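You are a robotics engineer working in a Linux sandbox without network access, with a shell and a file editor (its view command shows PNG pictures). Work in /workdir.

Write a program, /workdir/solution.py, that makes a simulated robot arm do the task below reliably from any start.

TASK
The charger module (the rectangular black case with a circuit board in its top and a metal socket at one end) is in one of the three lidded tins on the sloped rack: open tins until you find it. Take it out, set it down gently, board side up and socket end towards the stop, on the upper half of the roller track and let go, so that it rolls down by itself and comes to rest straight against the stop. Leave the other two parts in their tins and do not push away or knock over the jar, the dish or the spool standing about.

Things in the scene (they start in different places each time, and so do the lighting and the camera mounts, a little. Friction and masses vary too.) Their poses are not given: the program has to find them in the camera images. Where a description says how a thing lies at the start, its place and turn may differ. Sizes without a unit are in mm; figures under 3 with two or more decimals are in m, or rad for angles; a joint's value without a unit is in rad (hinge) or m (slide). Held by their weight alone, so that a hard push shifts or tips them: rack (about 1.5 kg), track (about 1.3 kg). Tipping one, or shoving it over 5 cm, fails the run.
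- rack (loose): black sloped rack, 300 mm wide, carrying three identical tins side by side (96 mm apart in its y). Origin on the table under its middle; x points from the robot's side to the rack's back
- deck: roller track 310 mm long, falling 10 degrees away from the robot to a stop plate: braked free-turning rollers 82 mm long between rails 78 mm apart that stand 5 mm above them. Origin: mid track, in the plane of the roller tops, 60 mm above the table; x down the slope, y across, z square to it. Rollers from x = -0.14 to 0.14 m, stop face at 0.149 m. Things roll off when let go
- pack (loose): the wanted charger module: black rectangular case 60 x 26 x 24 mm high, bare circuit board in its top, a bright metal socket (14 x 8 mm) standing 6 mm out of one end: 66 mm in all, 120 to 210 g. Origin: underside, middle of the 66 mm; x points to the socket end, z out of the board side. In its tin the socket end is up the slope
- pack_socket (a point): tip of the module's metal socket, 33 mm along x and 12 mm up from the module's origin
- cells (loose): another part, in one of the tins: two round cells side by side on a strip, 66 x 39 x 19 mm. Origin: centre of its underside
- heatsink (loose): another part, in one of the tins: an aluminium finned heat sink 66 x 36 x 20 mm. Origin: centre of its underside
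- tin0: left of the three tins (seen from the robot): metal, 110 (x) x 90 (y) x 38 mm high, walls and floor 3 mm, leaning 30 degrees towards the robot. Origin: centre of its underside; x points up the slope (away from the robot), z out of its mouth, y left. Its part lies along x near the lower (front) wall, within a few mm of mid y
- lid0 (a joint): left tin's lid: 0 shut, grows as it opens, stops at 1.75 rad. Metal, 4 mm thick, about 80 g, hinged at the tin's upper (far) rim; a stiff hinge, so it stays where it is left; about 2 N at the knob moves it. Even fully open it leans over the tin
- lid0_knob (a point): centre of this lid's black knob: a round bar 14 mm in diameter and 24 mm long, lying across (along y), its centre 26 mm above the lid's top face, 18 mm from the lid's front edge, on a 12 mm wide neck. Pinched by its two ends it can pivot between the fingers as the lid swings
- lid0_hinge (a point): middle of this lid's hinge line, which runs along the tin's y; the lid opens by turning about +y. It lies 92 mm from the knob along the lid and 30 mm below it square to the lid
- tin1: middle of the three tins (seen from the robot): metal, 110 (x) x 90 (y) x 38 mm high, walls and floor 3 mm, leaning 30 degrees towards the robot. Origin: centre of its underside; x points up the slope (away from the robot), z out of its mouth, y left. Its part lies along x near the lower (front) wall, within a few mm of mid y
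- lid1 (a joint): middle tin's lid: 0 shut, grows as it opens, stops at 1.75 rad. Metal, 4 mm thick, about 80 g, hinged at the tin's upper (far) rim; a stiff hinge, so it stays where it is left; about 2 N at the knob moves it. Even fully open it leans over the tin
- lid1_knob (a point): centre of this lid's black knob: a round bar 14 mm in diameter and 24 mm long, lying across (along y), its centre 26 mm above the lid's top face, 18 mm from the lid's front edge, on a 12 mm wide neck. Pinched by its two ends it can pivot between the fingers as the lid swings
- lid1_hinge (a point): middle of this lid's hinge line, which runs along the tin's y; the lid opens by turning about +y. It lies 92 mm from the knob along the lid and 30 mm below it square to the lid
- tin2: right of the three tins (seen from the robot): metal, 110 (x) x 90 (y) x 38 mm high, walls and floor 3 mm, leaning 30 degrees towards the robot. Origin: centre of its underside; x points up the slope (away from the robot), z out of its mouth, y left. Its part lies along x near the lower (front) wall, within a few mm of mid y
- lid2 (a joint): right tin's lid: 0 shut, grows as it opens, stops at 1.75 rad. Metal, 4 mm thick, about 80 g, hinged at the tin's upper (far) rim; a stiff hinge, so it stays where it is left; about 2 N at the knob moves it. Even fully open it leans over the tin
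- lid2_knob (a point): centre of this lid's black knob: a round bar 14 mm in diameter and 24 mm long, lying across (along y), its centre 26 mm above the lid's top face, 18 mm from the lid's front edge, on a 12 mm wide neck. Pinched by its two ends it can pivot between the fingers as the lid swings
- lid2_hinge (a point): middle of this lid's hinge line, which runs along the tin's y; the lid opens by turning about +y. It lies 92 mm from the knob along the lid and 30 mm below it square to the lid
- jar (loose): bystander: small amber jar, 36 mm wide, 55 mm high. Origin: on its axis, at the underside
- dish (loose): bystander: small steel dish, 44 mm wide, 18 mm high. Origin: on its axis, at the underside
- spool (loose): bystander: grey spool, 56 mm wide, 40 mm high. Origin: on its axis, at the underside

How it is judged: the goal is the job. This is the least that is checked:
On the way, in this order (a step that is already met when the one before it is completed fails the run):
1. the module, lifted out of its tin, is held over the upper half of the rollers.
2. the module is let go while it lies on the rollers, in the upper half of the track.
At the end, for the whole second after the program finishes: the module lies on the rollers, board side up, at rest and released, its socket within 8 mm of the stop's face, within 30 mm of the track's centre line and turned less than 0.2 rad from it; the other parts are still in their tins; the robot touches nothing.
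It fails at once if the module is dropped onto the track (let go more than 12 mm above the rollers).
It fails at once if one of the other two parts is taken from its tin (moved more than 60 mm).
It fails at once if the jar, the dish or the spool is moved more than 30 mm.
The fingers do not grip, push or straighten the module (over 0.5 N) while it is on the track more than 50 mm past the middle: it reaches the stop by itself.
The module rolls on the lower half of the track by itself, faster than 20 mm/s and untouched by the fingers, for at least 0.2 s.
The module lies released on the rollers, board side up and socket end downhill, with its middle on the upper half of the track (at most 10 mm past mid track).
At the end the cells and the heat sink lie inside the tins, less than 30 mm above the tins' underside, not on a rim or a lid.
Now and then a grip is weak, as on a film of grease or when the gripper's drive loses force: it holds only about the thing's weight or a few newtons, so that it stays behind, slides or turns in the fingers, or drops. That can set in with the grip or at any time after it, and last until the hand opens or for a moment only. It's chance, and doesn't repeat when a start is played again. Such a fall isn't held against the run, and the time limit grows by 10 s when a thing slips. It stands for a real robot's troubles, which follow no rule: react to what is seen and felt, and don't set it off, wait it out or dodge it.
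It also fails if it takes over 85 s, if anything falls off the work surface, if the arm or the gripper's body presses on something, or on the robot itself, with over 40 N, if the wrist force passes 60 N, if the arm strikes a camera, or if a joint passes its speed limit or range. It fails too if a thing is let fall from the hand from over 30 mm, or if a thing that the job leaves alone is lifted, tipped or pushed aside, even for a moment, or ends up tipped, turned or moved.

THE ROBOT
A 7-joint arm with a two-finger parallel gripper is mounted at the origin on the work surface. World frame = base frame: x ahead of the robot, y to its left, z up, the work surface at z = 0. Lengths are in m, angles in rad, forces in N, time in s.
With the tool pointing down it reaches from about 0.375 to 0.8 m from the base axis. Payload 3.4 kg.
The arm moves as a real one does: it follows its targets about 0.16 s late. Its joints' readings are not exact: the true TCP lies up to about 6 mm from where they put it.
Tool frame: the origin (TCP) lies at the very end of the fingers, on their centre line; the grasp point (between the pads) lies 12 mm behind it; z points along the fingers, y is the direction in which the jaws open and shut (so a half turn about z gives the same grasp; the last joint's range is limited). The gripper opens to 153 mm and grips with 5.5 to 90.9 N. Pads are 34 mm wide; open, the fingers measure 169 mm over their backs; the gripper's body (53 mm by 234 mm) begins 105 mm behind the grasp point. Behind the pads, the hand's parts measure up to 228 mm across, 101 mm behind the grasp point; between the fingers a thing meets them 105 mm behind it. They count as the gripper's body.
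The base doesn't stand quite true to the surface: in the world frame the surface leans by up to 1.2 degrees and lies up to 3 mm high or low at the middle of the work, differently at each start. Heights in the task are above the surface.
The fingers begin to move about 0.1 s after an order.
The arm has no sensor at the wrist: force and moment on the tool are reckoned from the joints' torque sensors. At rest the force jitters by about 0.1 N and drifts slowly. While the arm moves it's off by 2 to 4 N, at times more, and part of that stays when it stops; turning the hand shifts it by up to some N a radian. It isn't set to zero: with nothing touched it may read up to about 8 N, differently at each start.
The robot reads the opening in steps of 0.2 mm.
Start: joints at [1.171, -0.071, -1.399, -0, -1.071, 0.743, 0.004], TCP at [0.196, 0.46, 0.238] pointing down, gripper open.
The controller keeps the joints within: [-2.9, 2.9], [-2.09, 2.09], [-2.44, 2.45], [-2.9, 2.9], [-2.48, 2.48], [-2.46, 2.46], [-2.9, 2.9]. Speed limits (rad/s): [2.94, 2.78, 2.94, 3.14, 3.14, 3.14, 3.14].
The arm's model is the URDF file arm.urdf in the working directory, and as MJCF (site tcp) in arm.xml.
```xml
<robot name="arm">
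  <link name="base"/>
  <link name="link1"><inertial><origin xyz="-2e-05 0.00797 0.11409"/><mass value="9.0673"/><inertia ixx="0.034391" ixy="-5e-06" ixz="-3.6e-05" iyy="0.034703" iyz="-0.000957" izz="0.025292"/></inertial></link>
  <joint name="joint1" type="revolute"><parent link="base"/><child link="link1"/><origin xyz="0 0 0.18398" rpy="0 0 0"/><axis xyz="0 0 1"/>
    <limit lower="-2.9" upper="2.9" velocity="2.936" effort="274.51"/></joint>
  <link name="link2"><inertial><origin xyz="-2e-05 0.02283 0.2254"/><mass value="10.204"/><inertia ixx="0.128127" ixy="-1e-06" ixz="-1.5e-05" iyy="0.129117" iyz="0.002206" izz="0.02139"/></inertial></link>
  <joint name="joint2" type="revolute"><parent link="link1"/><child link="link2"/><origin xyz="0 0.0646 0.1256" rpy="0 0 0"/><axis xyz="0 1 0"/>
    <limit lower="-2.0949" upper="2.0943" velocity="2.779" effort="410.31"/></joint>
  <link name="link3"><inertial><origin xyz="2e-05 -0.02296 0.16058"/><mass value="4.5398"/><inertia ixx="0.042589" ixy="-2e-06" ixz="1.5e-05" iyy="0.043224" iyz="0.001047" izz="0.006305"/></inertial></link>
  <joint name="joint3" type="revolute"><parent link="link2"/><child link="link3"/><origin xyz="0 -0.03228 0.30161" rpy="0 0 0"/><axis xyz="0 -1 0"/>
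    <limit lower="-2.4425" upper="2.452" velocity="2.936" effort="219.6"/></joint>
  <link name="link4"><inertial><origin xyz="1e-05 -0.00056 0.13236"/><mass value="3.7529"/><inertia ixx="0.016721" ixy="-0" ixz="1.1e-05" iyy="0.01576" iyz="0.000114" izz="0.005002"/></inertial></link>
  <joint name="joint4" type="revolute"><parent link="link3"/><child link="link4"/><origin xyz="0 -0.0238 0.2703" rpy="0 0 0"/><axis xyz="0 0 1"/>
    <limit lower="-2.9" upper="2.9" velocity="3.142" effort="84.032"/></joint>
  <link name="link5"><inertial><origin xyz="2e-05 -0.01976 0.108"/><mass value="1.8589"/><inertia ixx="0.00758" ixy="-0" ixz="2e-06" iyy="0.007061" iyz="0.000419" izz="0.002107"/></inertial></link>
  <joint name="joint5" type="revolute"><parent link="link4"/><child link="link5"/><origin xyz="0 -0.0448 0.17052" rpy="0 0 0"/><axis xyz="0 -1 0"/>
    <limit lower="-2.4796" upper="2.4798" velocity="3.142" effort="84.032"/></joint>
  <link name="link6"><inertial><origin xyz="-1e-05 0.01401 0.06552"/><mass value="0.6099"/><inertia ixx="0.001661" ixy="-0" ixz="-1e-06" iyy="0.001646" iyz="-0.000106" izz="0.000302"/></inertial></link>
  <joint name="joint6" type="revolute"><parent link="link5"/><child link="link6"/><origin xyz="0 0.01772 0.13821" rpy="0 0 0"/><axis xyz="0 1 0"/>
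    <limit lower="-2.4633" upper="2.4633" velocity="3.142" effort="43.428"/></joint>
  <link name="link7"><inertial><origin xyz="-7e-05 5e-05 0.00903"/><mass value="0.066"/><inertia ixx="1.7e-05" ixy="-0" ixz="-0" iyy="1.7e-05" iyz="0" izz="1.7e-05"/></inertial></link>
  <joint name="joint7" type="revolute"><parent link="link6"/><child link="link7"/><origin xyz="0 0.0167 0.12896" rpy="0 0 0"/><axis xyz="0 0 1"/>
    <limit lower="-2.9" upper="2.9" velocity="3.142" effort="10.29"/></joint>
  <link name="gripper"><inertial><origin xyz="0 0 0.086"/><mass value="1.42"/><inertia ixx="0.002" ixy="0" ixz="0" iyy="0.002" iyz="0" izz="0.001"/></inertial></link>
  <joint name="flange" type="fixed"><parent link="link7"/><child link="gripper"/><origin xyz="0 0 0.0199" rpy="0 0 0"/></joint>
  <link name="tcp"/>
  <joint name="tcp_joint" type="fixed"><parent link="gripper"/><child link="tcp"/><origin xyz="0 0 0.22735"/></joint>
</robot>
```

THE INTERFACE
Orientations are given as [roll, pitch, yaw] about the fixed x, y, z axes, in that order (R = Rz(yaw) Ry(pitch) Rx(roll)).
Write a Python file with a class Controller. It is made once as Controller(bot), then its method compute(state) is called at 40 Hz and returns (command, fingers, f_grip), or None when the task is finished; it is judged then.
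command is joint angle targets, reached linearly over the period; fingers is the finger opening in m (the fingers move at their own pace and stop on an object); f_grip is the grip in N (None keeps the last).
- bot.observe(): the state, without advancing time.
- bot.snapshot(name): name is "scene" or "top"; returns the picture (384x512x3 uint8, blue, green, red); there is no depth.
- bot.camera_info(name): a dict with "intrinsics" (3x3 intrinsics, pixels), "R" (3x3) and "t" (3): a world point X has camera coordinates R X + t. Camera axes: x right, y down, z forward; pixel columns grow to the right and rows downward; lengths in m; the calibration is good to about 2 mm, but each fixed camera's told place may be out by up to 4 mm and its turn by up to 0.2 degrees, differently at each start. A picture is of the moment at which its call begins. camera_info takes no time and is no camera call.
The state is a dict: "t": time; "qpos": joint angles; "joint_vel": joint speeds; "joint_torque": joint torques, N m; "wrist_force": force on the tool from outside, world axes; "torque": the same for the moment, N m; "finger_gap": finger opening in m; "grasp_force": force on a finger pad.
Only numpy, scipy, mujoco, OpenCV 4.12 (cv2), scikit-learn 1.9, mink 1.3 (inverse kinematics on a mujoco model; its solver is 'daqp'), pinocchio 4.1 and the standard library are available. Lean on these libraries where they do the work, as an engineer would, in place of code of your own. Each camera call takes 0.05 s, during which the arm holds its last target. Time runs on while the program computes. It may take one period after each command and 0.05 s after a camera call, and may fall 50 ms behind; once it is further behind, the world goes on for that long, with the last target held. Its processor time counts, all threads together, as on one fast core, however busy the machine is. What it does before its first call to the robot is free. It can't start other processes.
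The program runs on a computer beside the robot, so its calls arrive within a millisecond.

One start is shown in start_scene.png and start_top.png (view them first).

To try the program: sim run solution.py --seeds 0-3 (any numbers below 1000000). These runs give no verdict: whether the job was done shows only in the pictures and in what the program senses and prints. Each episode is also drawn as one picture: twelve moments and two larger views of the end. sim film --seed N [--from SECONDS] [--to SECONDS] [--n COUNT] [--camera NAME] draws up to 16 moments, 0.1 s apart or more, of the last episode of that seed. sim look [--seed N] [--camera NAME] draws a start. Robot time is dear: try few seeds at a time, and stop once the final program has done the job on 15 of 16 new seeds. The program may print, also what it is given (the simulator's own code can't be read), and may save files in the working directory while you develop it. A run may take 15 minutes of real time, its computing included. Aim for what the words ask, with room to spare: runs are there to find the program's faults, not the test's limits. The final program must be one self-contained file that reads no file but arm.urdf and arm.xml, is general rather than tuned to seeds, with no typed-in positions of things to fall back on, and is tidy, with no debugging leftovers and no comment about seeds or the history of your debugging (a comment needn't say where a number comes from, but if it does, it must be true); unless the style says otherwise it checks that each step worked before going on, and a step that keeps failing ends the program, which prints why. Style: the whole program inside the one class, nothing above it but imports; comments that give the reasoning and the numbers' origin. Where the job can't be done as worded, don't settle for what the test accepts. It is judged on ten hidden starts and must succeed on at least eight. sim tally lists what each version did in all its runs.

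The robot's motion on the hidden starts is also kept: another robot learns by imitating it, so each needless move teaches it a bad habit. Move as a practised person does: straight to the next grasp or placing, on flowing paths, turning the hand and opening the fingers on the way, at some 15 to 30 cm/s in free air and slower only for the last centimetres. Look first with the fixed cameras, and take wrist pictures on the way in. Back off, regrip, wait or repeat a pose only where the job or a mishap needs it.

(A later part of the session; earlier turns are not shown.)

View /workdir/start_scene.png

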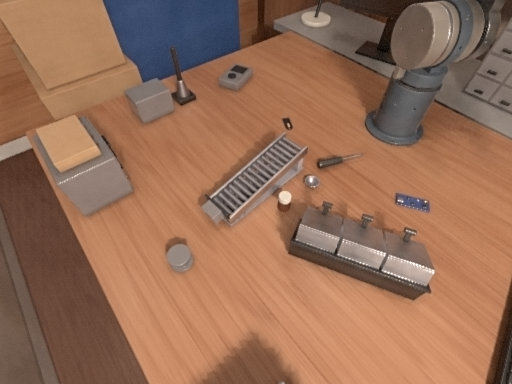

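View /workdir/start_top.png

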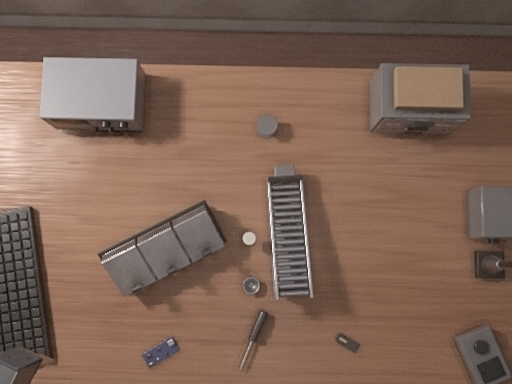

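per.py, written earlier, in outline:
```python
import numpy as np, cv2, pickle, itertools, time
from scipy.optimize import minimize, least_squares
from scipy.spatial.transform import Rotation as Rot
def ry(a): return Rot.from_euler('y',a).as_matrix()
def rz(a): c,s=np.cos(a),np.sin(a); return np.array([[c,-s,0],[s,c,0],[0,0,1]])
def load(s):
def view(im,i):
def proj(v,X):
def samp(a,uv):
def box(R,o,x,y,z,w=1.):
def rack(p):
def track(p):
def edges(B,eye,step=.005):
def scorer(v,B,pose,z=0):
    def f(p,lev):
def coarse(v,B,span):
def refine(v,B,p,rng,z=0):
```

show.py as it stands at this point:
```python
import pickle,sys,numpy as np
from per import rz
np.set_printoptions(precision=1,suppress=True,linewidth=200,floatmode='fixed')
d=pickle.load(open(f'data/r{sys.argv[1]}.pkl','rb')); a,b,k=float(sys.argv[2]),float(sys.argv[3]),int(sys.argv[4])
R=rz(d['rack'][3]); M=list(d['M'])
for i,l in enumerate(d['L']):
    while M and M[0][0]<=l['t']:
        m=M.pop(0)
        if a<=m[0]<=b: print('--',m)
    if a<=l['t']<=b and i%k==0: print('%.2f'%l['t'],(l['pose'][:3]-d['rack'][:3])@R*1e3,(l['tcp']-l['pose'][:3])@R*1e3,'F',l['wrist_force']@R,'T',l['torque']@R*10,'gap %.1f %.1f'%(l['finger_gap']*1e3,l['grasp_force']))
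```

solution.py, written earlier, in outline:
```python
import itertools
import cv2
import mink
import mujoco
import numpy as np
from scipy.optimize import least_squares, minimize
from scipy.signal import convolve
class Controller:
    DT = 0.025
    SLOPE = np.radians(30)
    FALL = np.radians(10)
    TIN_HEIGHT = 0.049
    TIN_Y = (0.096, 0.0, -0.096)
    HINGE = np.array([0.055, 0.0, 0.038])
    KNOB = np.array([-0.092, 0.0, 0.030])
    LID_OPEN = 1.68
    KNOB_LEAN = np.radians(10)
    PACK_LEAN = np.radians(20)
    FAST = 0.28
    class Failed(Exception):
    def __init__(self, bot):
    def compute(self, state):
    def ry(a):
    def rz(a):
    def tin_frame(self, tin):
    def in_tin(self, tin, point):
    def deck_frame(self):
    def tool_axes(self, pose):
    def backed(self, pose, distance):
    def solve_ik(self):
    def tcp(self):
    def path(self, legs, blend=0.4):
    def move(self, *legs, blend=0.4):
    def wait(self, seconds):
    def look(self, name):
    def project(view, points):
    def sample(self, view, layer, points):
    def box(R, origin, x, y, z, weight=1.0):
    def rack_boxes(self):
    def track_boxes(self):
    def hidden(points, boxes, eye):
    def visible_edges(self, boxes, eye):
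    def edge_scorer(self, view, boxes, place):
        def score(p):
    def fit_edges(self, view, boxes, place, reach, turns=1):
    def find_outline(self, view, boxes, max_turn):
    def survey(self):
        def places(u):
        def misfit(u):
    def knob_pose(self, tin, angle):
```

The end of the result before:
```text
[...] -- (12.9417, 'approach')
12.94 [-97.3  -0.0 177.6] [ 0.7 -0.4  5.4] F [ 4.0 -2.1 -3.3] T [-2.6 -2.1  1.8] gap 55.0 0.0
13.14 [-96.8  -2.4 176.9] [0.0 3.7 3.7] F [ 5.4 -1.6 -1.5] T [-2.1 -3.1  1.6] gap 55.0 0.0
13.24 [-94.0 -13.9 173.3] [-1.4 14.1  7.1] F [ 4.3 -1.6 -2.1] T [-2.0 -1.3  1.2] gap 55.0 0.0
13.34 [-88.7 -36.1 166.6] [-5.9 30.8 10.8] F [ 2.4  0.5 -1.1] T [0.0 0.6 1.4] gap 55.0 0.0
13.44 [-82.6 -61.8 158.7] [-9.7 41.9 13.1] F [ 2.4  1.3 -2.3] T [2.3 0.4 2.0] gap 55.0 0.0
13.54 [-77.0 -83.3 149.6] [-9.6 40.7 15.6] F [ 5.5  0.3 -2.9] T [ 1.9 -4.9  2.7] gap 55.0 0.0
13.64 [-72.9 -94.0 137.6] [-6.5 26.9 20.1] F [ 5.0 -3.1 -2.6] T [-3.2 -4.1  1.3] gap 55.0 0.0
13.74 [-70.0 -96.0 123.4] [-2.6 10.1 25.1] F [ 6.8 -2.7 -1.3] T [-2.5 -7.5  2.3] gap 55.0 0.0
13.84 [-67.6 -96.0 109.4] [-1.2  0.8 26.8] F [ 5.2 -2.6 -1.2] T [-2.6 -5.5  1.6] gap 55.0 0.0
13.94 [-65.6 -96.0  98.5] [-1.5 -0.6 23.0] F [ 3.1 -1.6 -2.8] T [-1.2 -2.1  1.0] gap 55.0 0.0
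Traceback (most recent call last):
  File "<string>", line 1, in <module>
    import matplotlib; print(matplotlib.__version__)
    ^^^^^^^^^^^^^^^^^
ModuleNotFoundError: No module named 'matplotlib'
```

```bash
cd /workdir; cat > z.py <<'E'
import pickle,sys,numpy as np,cv2
from per import *
d=pickle.load(open(f'data/r{sys.argv[1]}.pkl','rb')); T=[]
for t,n,v,q,_ in d['P'][2:]:
    v['K']=v['intrinsics']; c=proj(v,d['rack'][:3]+[-.02,0,.1])
    T.append(cv2.resize(cv2.getRectSubPix(v['image'],(160,130),tuple(np.round(c)+.5)),None,fx=4,fy=4,interpolation=cv2.INTER_CUBIC))
while len(T)%4: T.append(T[0]*0)
cv2.imwrite('pics/z.png',np.vstack([np.hstack(T[i:i+4]) for i in range(0,len(T),4)]))
E
python z.py 0; python - <<'E'
import pickle,numpy as np
from solution import Controller
d=pickle.load(open('data/r0.pkl','rb'))
class B:
    def snapshot(s,n): return s.v['image']
    def camera_info(s,n): return s.v
b=B(); c=Controller(b); print(d['rack'],d['fits'][0])
for t,n,v,q,_ in d['P']:
    if n=='top':
        b.v=v; print(t,c.fit_edges(c.look(n),c.rack_boxes()[:2],d['fits'][0,0],1))
E
```

View /workdir/pics/z.png

```text
[ 0.52917811  0.10187522  0.00252413 -0.20977752] [[ 0.53410118  0.1040273   0.         -0.2139087 ]
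 [ 0.52307563  0.09889265  0.         -0.20564634]]
0.0 (array([ 0.53613857,  0.10391782,  0.        , -0.21698618]), np.float64(0.4252995848279811))
7.1167 (array([ 0.53568979,  0.10857556,  0.        , -0.24923706]), np.float64(0.4054840131086552))
12.9417 (array([ 0.53650723,  0.10729133,  0.        , -0.22652438]), np.float64(0.4289518437588011))
18.7667 (array([ 0.53633587,  0.10683112,  0.        , -0.21512683]), np.float64(0.4355495519766527))
```

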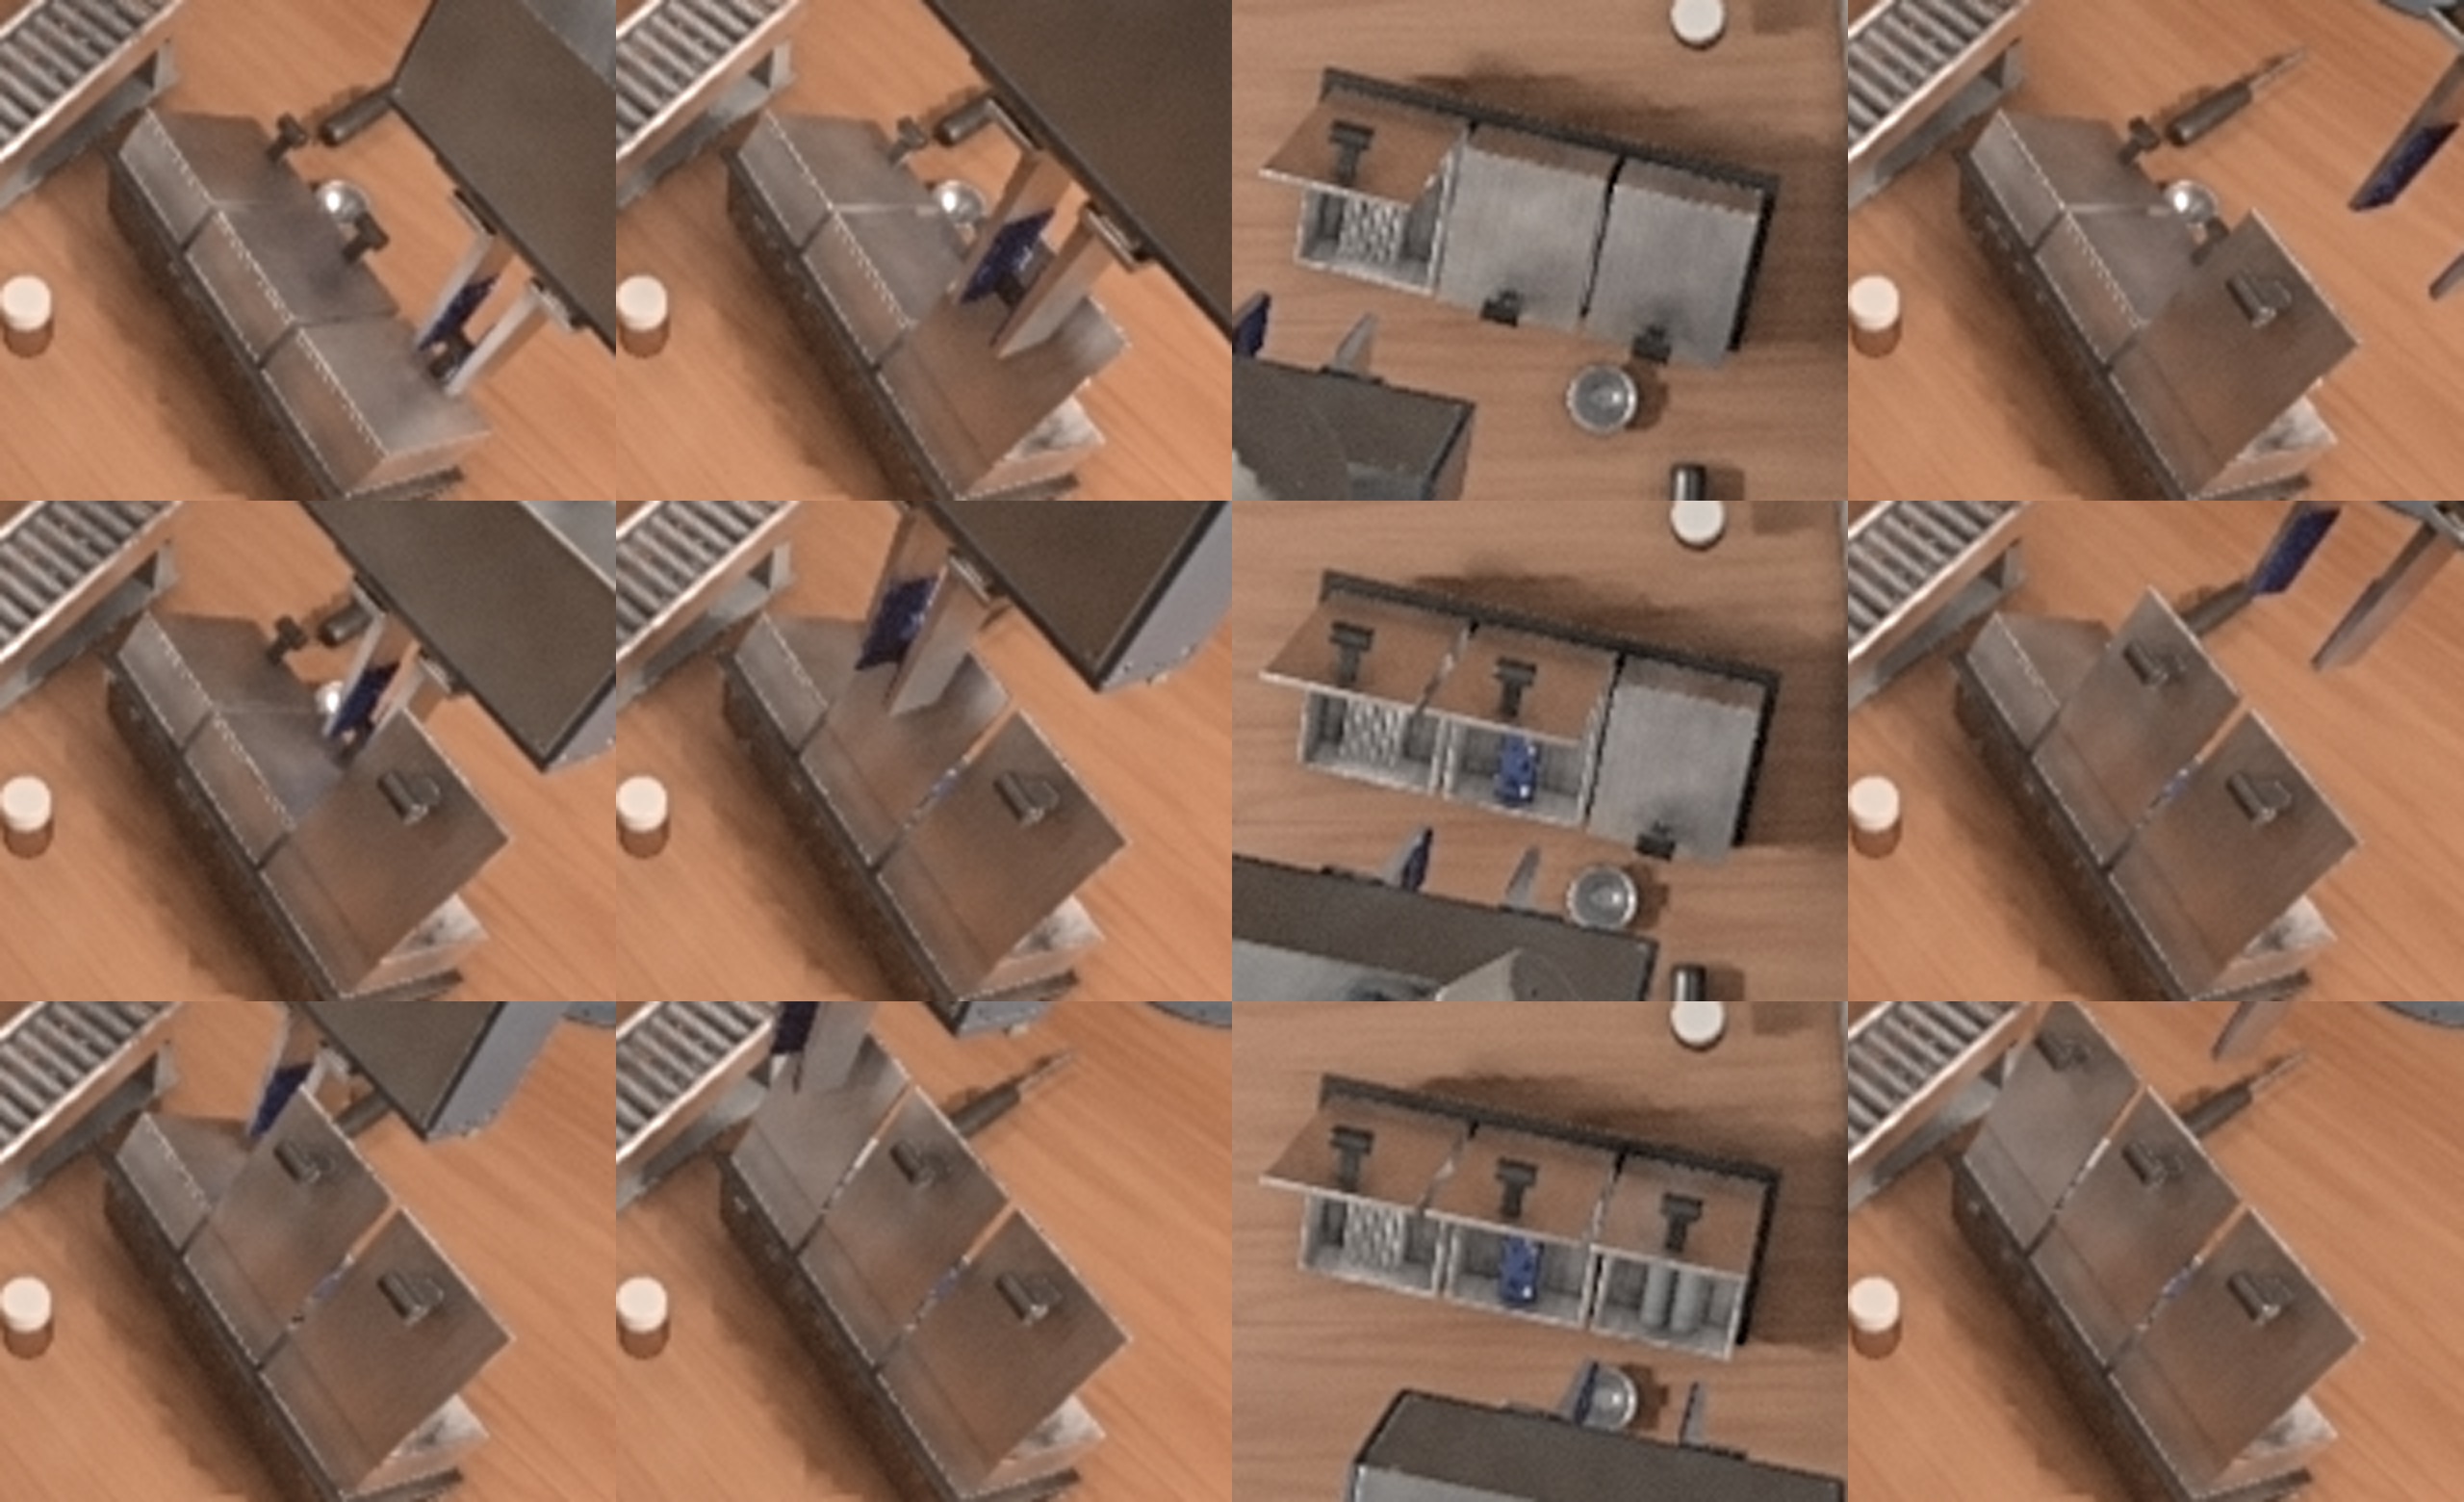

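```bash
cd /workdir; cat > moved.py <<'E'
import pickle,sys,numpy as np,cv2
from per import *
for s in sys.argv[1:]:
  d=pickle.load(open(f'data/r{s}.pkl','rb')); P=[p for p in d['P'] if p[1]=='top']; v=P[0][2]; v['K']=v['intrinsics']; o=[]
  for y in (.14,-.14):
    c=np.round(proj(v,d['fits'][0,0,:3]+rz(d['rack'][3])@[.052,y,.08])).astype(int)
    cut=lambda im:cv2.GaussianBlur(cv2.cvtColor(im,cv2.COLOR_BGR2GRAY).astype('f'),(0,0),1)[c[1]-9:c[1]+7,c[0]-9:c[0]+9]
    for p in P[1:2]:
        try: o.append((cv2.findTransformECC(cut(v['image']),cut(p[2]['image']),np.eye(2,3,dtype='f'),cv2.MOTION_TRANSLATION,(3,50,1e-4),None,1)[1][:,2]*2.5).round(1))
        except Exception as e: o.append(None)
  print(s,o)
E
python moved.py 0; python show.py 0 2.9 3.4 1;python show.py 0 8.7 9.2 1; python show.py 0 14.3 17.6 3
```

```text
0 [array([-2.6, -4.7], dtype=float32), array([-5.8,  4.2], dtype=float32)]
2.92 [-62.3  96.0  79.5] [-0.2  0.1  0.7] F [ 5.4 -1.4 -2.6] T [-1.4 -6.4  2.3] gap 55.0 0.0
2.94 [-62.3  96.0  79.5] [-0.1  0.2  0.6] F [ 5.9 -1.2 -2.3] T [-1.3 -7.0  2.3] gap 53.3 0.0
2.97 [-62.3  96.0  79.5] [0.0 0.2 0.6] F [ 5.6 -1.2 -2.1] T [-1.1 -6.9  2.4] gap 50.3 0.0
2.99 [-62.3  96.0  79.5] [0.1 0.3 0.7] F [ 5.5 -1.0 -2.4] T [-0.8 -6.6  2.3] gap 46.1 0.0
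3.02 [-62.3  96.0  79.5] [0.2 0.3 0.7] F [ 5.6 -1.3 -2.4] T [-0.8 -6.6  2.3] gap 41.3 0.0
3.04 [-62.3  96.0  79.5] [0.2 0.3 0.7] F [ 5.7 -0.8 -2.6] T [-0.3 -6.9  2.5] gap 36.1 0.0
3.07 [-62.3  96.0  79.5] [0.2 0.1 0.7] F [  8.2 -14.0  -1.7] T [-30.0 -16.0  -1.4] gap 31.1 6.2
3.09 [-62.3  96.0  79.5] [ 0.4 -0.4  0.7] F [ 4.5 -4.6 -1.9] T [-8.9 -5.8  0.9] gap 25.9 1.7
3.12 [-62.3  96.0  79.5] [ 0.6 -0.2  0.7] F [ 2.0  2.8 -3.7] T [7.0 1.8 3.2] gap 23.9 6.0
3.14 [-62.3  96.0  79.5] [ 0.6 -0.1  0.6] F [ 6.4 -3.8 -1.7] T [-6.2 -8.7  0.8] gap 23.9 6.0
3.17 [-62.3  96.0  79.5] [ 0.6 -0.1  0.6] F [ 6.4 -3.9 -1.3] T [-6.0 -9.3  0.9] gap 23.9 6.0
3.19 [-62.3  96.0  79.5] [ 0.6 -0.1  0.6] F [ 6.5 -3.8 -0.9] T [-6.0 -9.2  0.8] gap 23.9 6.0
3.22 [-62.3  96.0  79.5] [ 0.6 -0.1  0.6] F [ 6.6 -3.6 -0.3] T [-5.8 -9.6  0.9] gap 23.9 6.0
3.24 [-62.3  96.0  79.5] [ 0.6 -0.1  0.6] F [ 6.4 -3.6 -0.2] T [-5.9 -9.6  0.9] gap 23.9 6.0
3.27 [-62.3  96.0  79.5] [ 0.6 -0.1  0.6] F [ 6.5 -3.5  0.2] T [-5.9 -9.6  1.0] gap 23.9 6.0
3.29 [-62.3  96.0  79.5] [ 0.6 -0.1  0.6] F [ 6.4 -3.5  0.3] T [-5.8 -9.9  0.8] gap 23.9 6.0
3.32 [-62.3  96.0  79.5] [ 0.6 -0.1  0.6] F [ 6.5 -3.6  0.6] T [-5.7 -9.9  0.8] gap 23.9 6.0
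3.34 [-62.3  96.0  79.5] [ 0.6 -0.1  0.6] F [ 6.4 -3.6  1.0] T [ -5.8 -10.0   0.9] gap 23.9 6.0
3.37 [-62.3  96.0  79.5] [ 0.6 -0.1  0.6] F [ 6.2 -4.0  1.4] T [-6.3 -9.7  0.9] gap 23.9 6.0
3.39 [-62.3  96.0  79.5] [ 0.7 -0.1  0.6] F [ 6.3 -3.7  1.7] T [-6.2 -9.7  0.8] gap 23.9 6.0
8.72 [-62.3   0.0  79.5] [-0.2  0.2  0.9] F [ 5.0 -1.5 -2.5] T [-1.6 -5.5  2.0] gap 55.0 0.0
8.74 [-62.3   0.0  79.5] [-0.1  0.2  0.7] F [ 4.9 -1.3 -2.5] T [-0.9 -5.7  2.2] gap 55.0 0.0
8.77 [-62.3   0.0  79.5] [-0.0  0.2  0.7] F [ 5.2 -1.3 -2.8] T [-1.0 -5.9  2.2] gap 53.3 0.0
8.79 [-62.3   0.0  79.5] [0.1 0.2 0.7] F [ 5.2 -1.3 -2.5] T [-1.1 -5.6  2.1] gap 50.3 0.0
8.82 [-62.3   0.0  79.5] [0.1 0.3 0.7] F [ 4.7 -0.9 -2.6] T [-0.6 -5.3  2.1] gap 46.1 0.0
8.84 [-62.3   0.0  79.5] [0.2 0.3 0.7] F [ 5.0 -1.0 -2.3] T [-0.7 -5.5  2.1] gap 41.3 0.0
8.87 [-62.3   0.0  79.5] [0.3 0.3 0.7] F [ 5.0 -0.9 -2.4] T [-0.6 -5.6  2.1] gap 36.1 0.0
8.89 [-62.3   0.0  79.5] [0.3 0.3 0.7] F [ 4.7 -1.0 -2.4] T [ 0.9 -5.2  2.3] gap 30.9 0.6
8.92 [-62.3   0.0  79.5] [0.5 0.9 0.7] F [ 4.3  1.6 -3.0] T [ 3.9 -3.5  3.1] gap 25.6 1.0
8.94 [-62.3   0.0  79.5] [0.5 0.8 0.7] F [ 5.7 -6.0 -1.9] T [-10.7  -6.7   0.4] gap 23.9 6.0
8.97 [-62.3   0.0  79.5] [0.5 0.7 0.7] F [ 3.3 -2.1 -1.3] T [-1.0 -1.9  2.3] gap 23.9 6.0
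8.99 [-62.3   0.0  79.5] [0.5 0.7 0.7] F [ 3.8 -1.2  0.1] T [-0.4 -3.6  2.3] gap 23.9 6.0
9.02 [-62.3   0.0  79.5] [0.5 0.7 0.6] F [ 4.0 -1.2  0.7] T [-0.4 -4.4  2.2] gap 23.9 6.0
9.04 [-62.3   0.0  79.5] [0.6 0.7 0.7] F [ 3.9 -1.2  0.9] T [-0.4 -4.5  2.3] gap 23.9 6.0
9.07 [-62.3   0.0  79.5] [0.5 0.7 0.6] F [ 3.9 -1.3  0.8] T [-0.5 -4.4  2.3] gap 23.9 6.0
9.09 [-62.3   0.0  79.5] [0.5 0.7 0.6] F [ 3.8 -1.2  1.1] T [-0.4 -4.6  2.3] gap 23.9 6.0
9.12 [-62.3   0.0  79.5] [0.5 0.7 0.6] F [ 4.0 -1.3  1.2] T [-0.5 -4.7  2.2] gap 23.9 6.0
9.14 [-62.3   0.0  79.5] [0.5 0.7 0.6] F [ 4.0 -1.1  1.6] T [-0.4 -4.9  2.3] gap 23.9 6.0
9.17 [-62.3   0.0  79.5] [0.5 0.7 0.6] F [ 4.1 -1.1  1.9] T [-0.2 -5.1  2.2] gap 23.9 6.0
9.19 [-62.3   0.0  79.5] [0.5 0.7 0.6] F [ 4.1 -1.3  2.3] T [-0.3 -5.4  2.3] gap 23.9 6.0
14.32 [-62.4 -96.0  79.9] [-1.2  1.0  6.7] F [ 4.9 -1.4 -2.0] T [-1.7 -5.4  2.0] gap 55.0 0.0
14.39 [-62.3 -96.0  79.6] [-0.5  0.7  4.0] F [ 5.3 -2.1 -2.5] T [-2.7 -6.1  2.1] gap 55.0 0.0
-- (14.4667, 'close')
14.47 [-62.3 -96.0  79.5] [-0.3  0.4  1.9] F [ 5.6 -2.1 -2.4] T [-2.6 -6.6  2.1] gap 55.0 0.0
14.54 [-62.3 -96.0  79.5] [-0.2  0.2  0.9] F [ 4.8 -2.1 -2.4] T [-2.6 -5.1  1.9] gap 55.0 0.0
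14.62 [-62.3 -96.0  79.5] [0.1 0.2 0.7] F [ 5.1 -2.3 -2.5] T [-2.8 -5.7  2.0] gap 50.3 0.0
14.69 [-62.3 -96.0  79.5] [0.3 0.2 0.7] F [ 5.1 -1.7 -3.0] T [-1.4 -5.8  2.1] gap 36.1 0.0
14.77 [-62.3 -96.0  79.5] [0.9 0.6 0.8] F [ 5.4 -8.5 -3.1] T [-13.8  -5.8  -0.1] gap 23.9 5.9
14.84 [-62.3 -96.0  79.5] [0.8 0.6 0.7] F [ 6.1 -0.7 -0.7] T [ 1.1 -8.8  2.4] gap 23.9 6.0
14.92 [-62.3 -96.0  79.5] [0.8 0.6 0.7] F [ 6.5 -0.7 -0.1] T [ 1.1 -9.5  2.3] gap 23.9 6.0
14.99 [-62.3 -96.0  79.5] [0.8 0.6 0.7] F [ 6.5 -0.5  0.7] T [ 1.2 -9.7  2.3] gap 23.9 6.0
15.07 [-62.3 -96.0  79.5] [0.8 0.6 0.6] F [ 6.4 -0.5  1.4] T [  1.1 -10.4   2.4] gap 23.9 6.0
15.14 [-62.3 -96.0  79.5] [0.8 0.6 0.6] F [ 6.4 -0.5  2.2] T [  1.1 -10.6   2.3] gap 23.9 6.0
15.22 [-62.3 -96.0  79.5] [0.8 0.5 0.6] F [ 6.6 -0.6  2.9] T [  1.0 -11.2   2.2] gap 23.9 6.0
-- (15.2667, 'swing')
15.34 [-62.3 -96.0  79.6] [0.8 0.6 0.5] F [ 6.5 -0.7  2.9] T [  1.1 -11.2   2.4] gap 23.9 6.0
15.42 [-62.5 -96.0  80.6] [ 1.0  0.5 -0.5] F [ 6.4 -0.8  2.9] T [  1.0 -11.2   2.3] gap 23.9 6.0
15.49 [-63.0 -96.0  84.0] [ 1.5  0.6 -3.9] F [ 6.6 -0.7  2.8] T [  0.8 -11.2   2.3] gap 23.9 6.0
15.57 [-63.6 -96.0  90.5] [  2.0   0.5 -10.1] F [ 9.9  0.4 -3.8] T [  3.4 -15.4   3.0] gap 23.9 6.0
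15.64 [-63.9 -96.0  98.9] [  0.7  -0.1 -16.6] F [10.7  2.5 -6.0] T [  8.5 -15.7   4.0] gap 23.9 6.0
15.72 [-63.6 -96.0 107.8] [ -1.5  -0.7 -20.7] F [ 7.7  2.8 -5.3] T [  8.6 -10.2   3.8] gap 23.9 6.0
15.79 [-62.4 -96.0 116.7] [ -3.4  -0.9 -21.7] F [ 3.1  1.2 -6.5] T [ 5.4 -0.1  2.3] gap 23.9 6.0
15.87 [-60.4 -96.0 125.4] [ -5.1  -0.9 -21.1] F [ 1.6 -2.3 -4.7] T [-3.5  2.7  1.2] gap 23.9 6.0
15.94 [-57.6 -96.0 133.9] [ -6.2  -0.7 -20.1] F [ 2.9 -3.2 -4.7] T [-5.4  0.4  1.5] gap 23.9 6.0
16.02 [-54.0 -96.0 142.2] [ -6.8  -0.3 -18.8] F [ 2.7 -4.0 -4.3] T [-6.6  0.9  1.1] gap 23.9 6.0
16.09 [-49.7 -96.0 150.0] [ -8.0  -0.3 -17.8] F [ 1.5 -2.6 -4.3] T [-4.0  3.0  1.0] gap 23.9 6.0
16.17 [-44.6 -96.0 157.4] [ -9.7  -0.3 -17.0] F [ 3.4 -4.2 -4.7] T [-6.8 -0.4  1.1] gap 23.9 6.0
16.24 [-38.9 -96.0 164.3] [-11.6  -0.5 -16.4] F [ 3.4 -4.1 -3.3] T [-7.2 -1.5  0.9] gap 23.9 6.0
16.32 [-32.6 -96.0 170.6] [-13.3  -0.6 -15.4] F [ 1.7 -4.7 -3.3] T [-8.5  1.6  0.2] gap 23.9 6.0
16.39 [-25.7 -96.0 176.4] [-14.9  -0.7 -14.1] F [ 2.8 -5.1 -4.4] T [-8.5  0.4  0.7] gap 23.9 6.0
16.47 [-18.3 -96.0 181.4] [-16.3  -0.8 -12.6] F [ 3.8 -5.2 -3.2] T [-9.3 -1.7  1.3] gap 23.9 6.0
16.54 [-10.5 -96.0 185.8] [-17.4  -0.8 -10.9] F [ 3.3 -3.4 -2.7] T [-6.1 -0.8  1.4] gap 23.9 6.0
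16.62 [ -2.3 -96.0 189.4] [-18.3  -0.7  -9.2] F [ 1.8 -4.8 -3.0] T [-8.1  1.9  0.4] gap 23.9 6.0
16.69 [  6.1 -96.0 192.2] [-19.1  -0.6  -7.3] F [ 1.1 -4.5 -2.6] T [-7.7  2.7  0.4] gap 23.9 6.0
16.77 [ 13.9 -96.0 194.2] [-18.8  -0.5  -5.4] F [ 2.4 -4.2 -2.5] T [-6.2  0.7  1.2] gap 23.9 6.0
16.84 [ 19.5 -96.0 195.3] [-16.1  -0.5  -3.3] F [ 2.8 -3.6  1.0] T [-7.0 -0.3  1.4] gap 23.9 6.0
16.92 [ 22.2 -96.0 195.8] [-10.8  -0.5  -1.3] F [ 3.7 -5.1  0.2] T [-9.1 -2.0  1.4] gap 23.9 6.0
16.99 [ 22.8 -96.0 195.9] [-5.2 -0.5 -0.1] F [ 3.9 -5.8  2.9] T [-10.8  -3.0   1.1] gap 23.9 6.0
17.07 [ 22.8 -96.0 195.9] [-1.6 -0.5  0.4] F [ 2.9 -4.2  5.8] T [-8.6 -2.2  0.9] gap 23.9 6.0
17.14 [ 22.8 -96.0 195.9] [-0.1 -0.5  0.6] F [ 2.7 -4.3  5.4] T [-9.0 -1.9  0.7] gap 23.9 6.0
17.22 [ 22.8 -96.0 195.9] [ 0.2 -0.5  0.6] F [ 2.4 -4.6  4.3] T [-9.0 -1.4  0.7] gap 23.9 6.0
-- (17.2667, 'release')
17.34 [ 22.8 -96.0 195.9] [ 0.2 -0.5  0.6] F [ 2.6 -4.9  3.1] T [-9.5 -1.4  0.6] gap 23.9 6.0
17.42 [ 22.8 -96.0 195.9] [ 0.2 -0.5  0.6] F [ 2.6 -5.1  2.6] T [-9.5 -1.6  0.6] gap 23.9 6.0
17.49 [ 22.8 -96.0 195.9] [0.3 0.2 0.5] F [ 4.7 -2.9 -3.1] T [-3.5 -4.8  1.7] gap 32.9 0.0
17.57 [ 22.8 -96.0 195.9] [0.3 0.4 0.4] F [ 4.4 -2.9 -4.0] T [-3.3 -4.3  1.6] gap 47.6 0.0
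```

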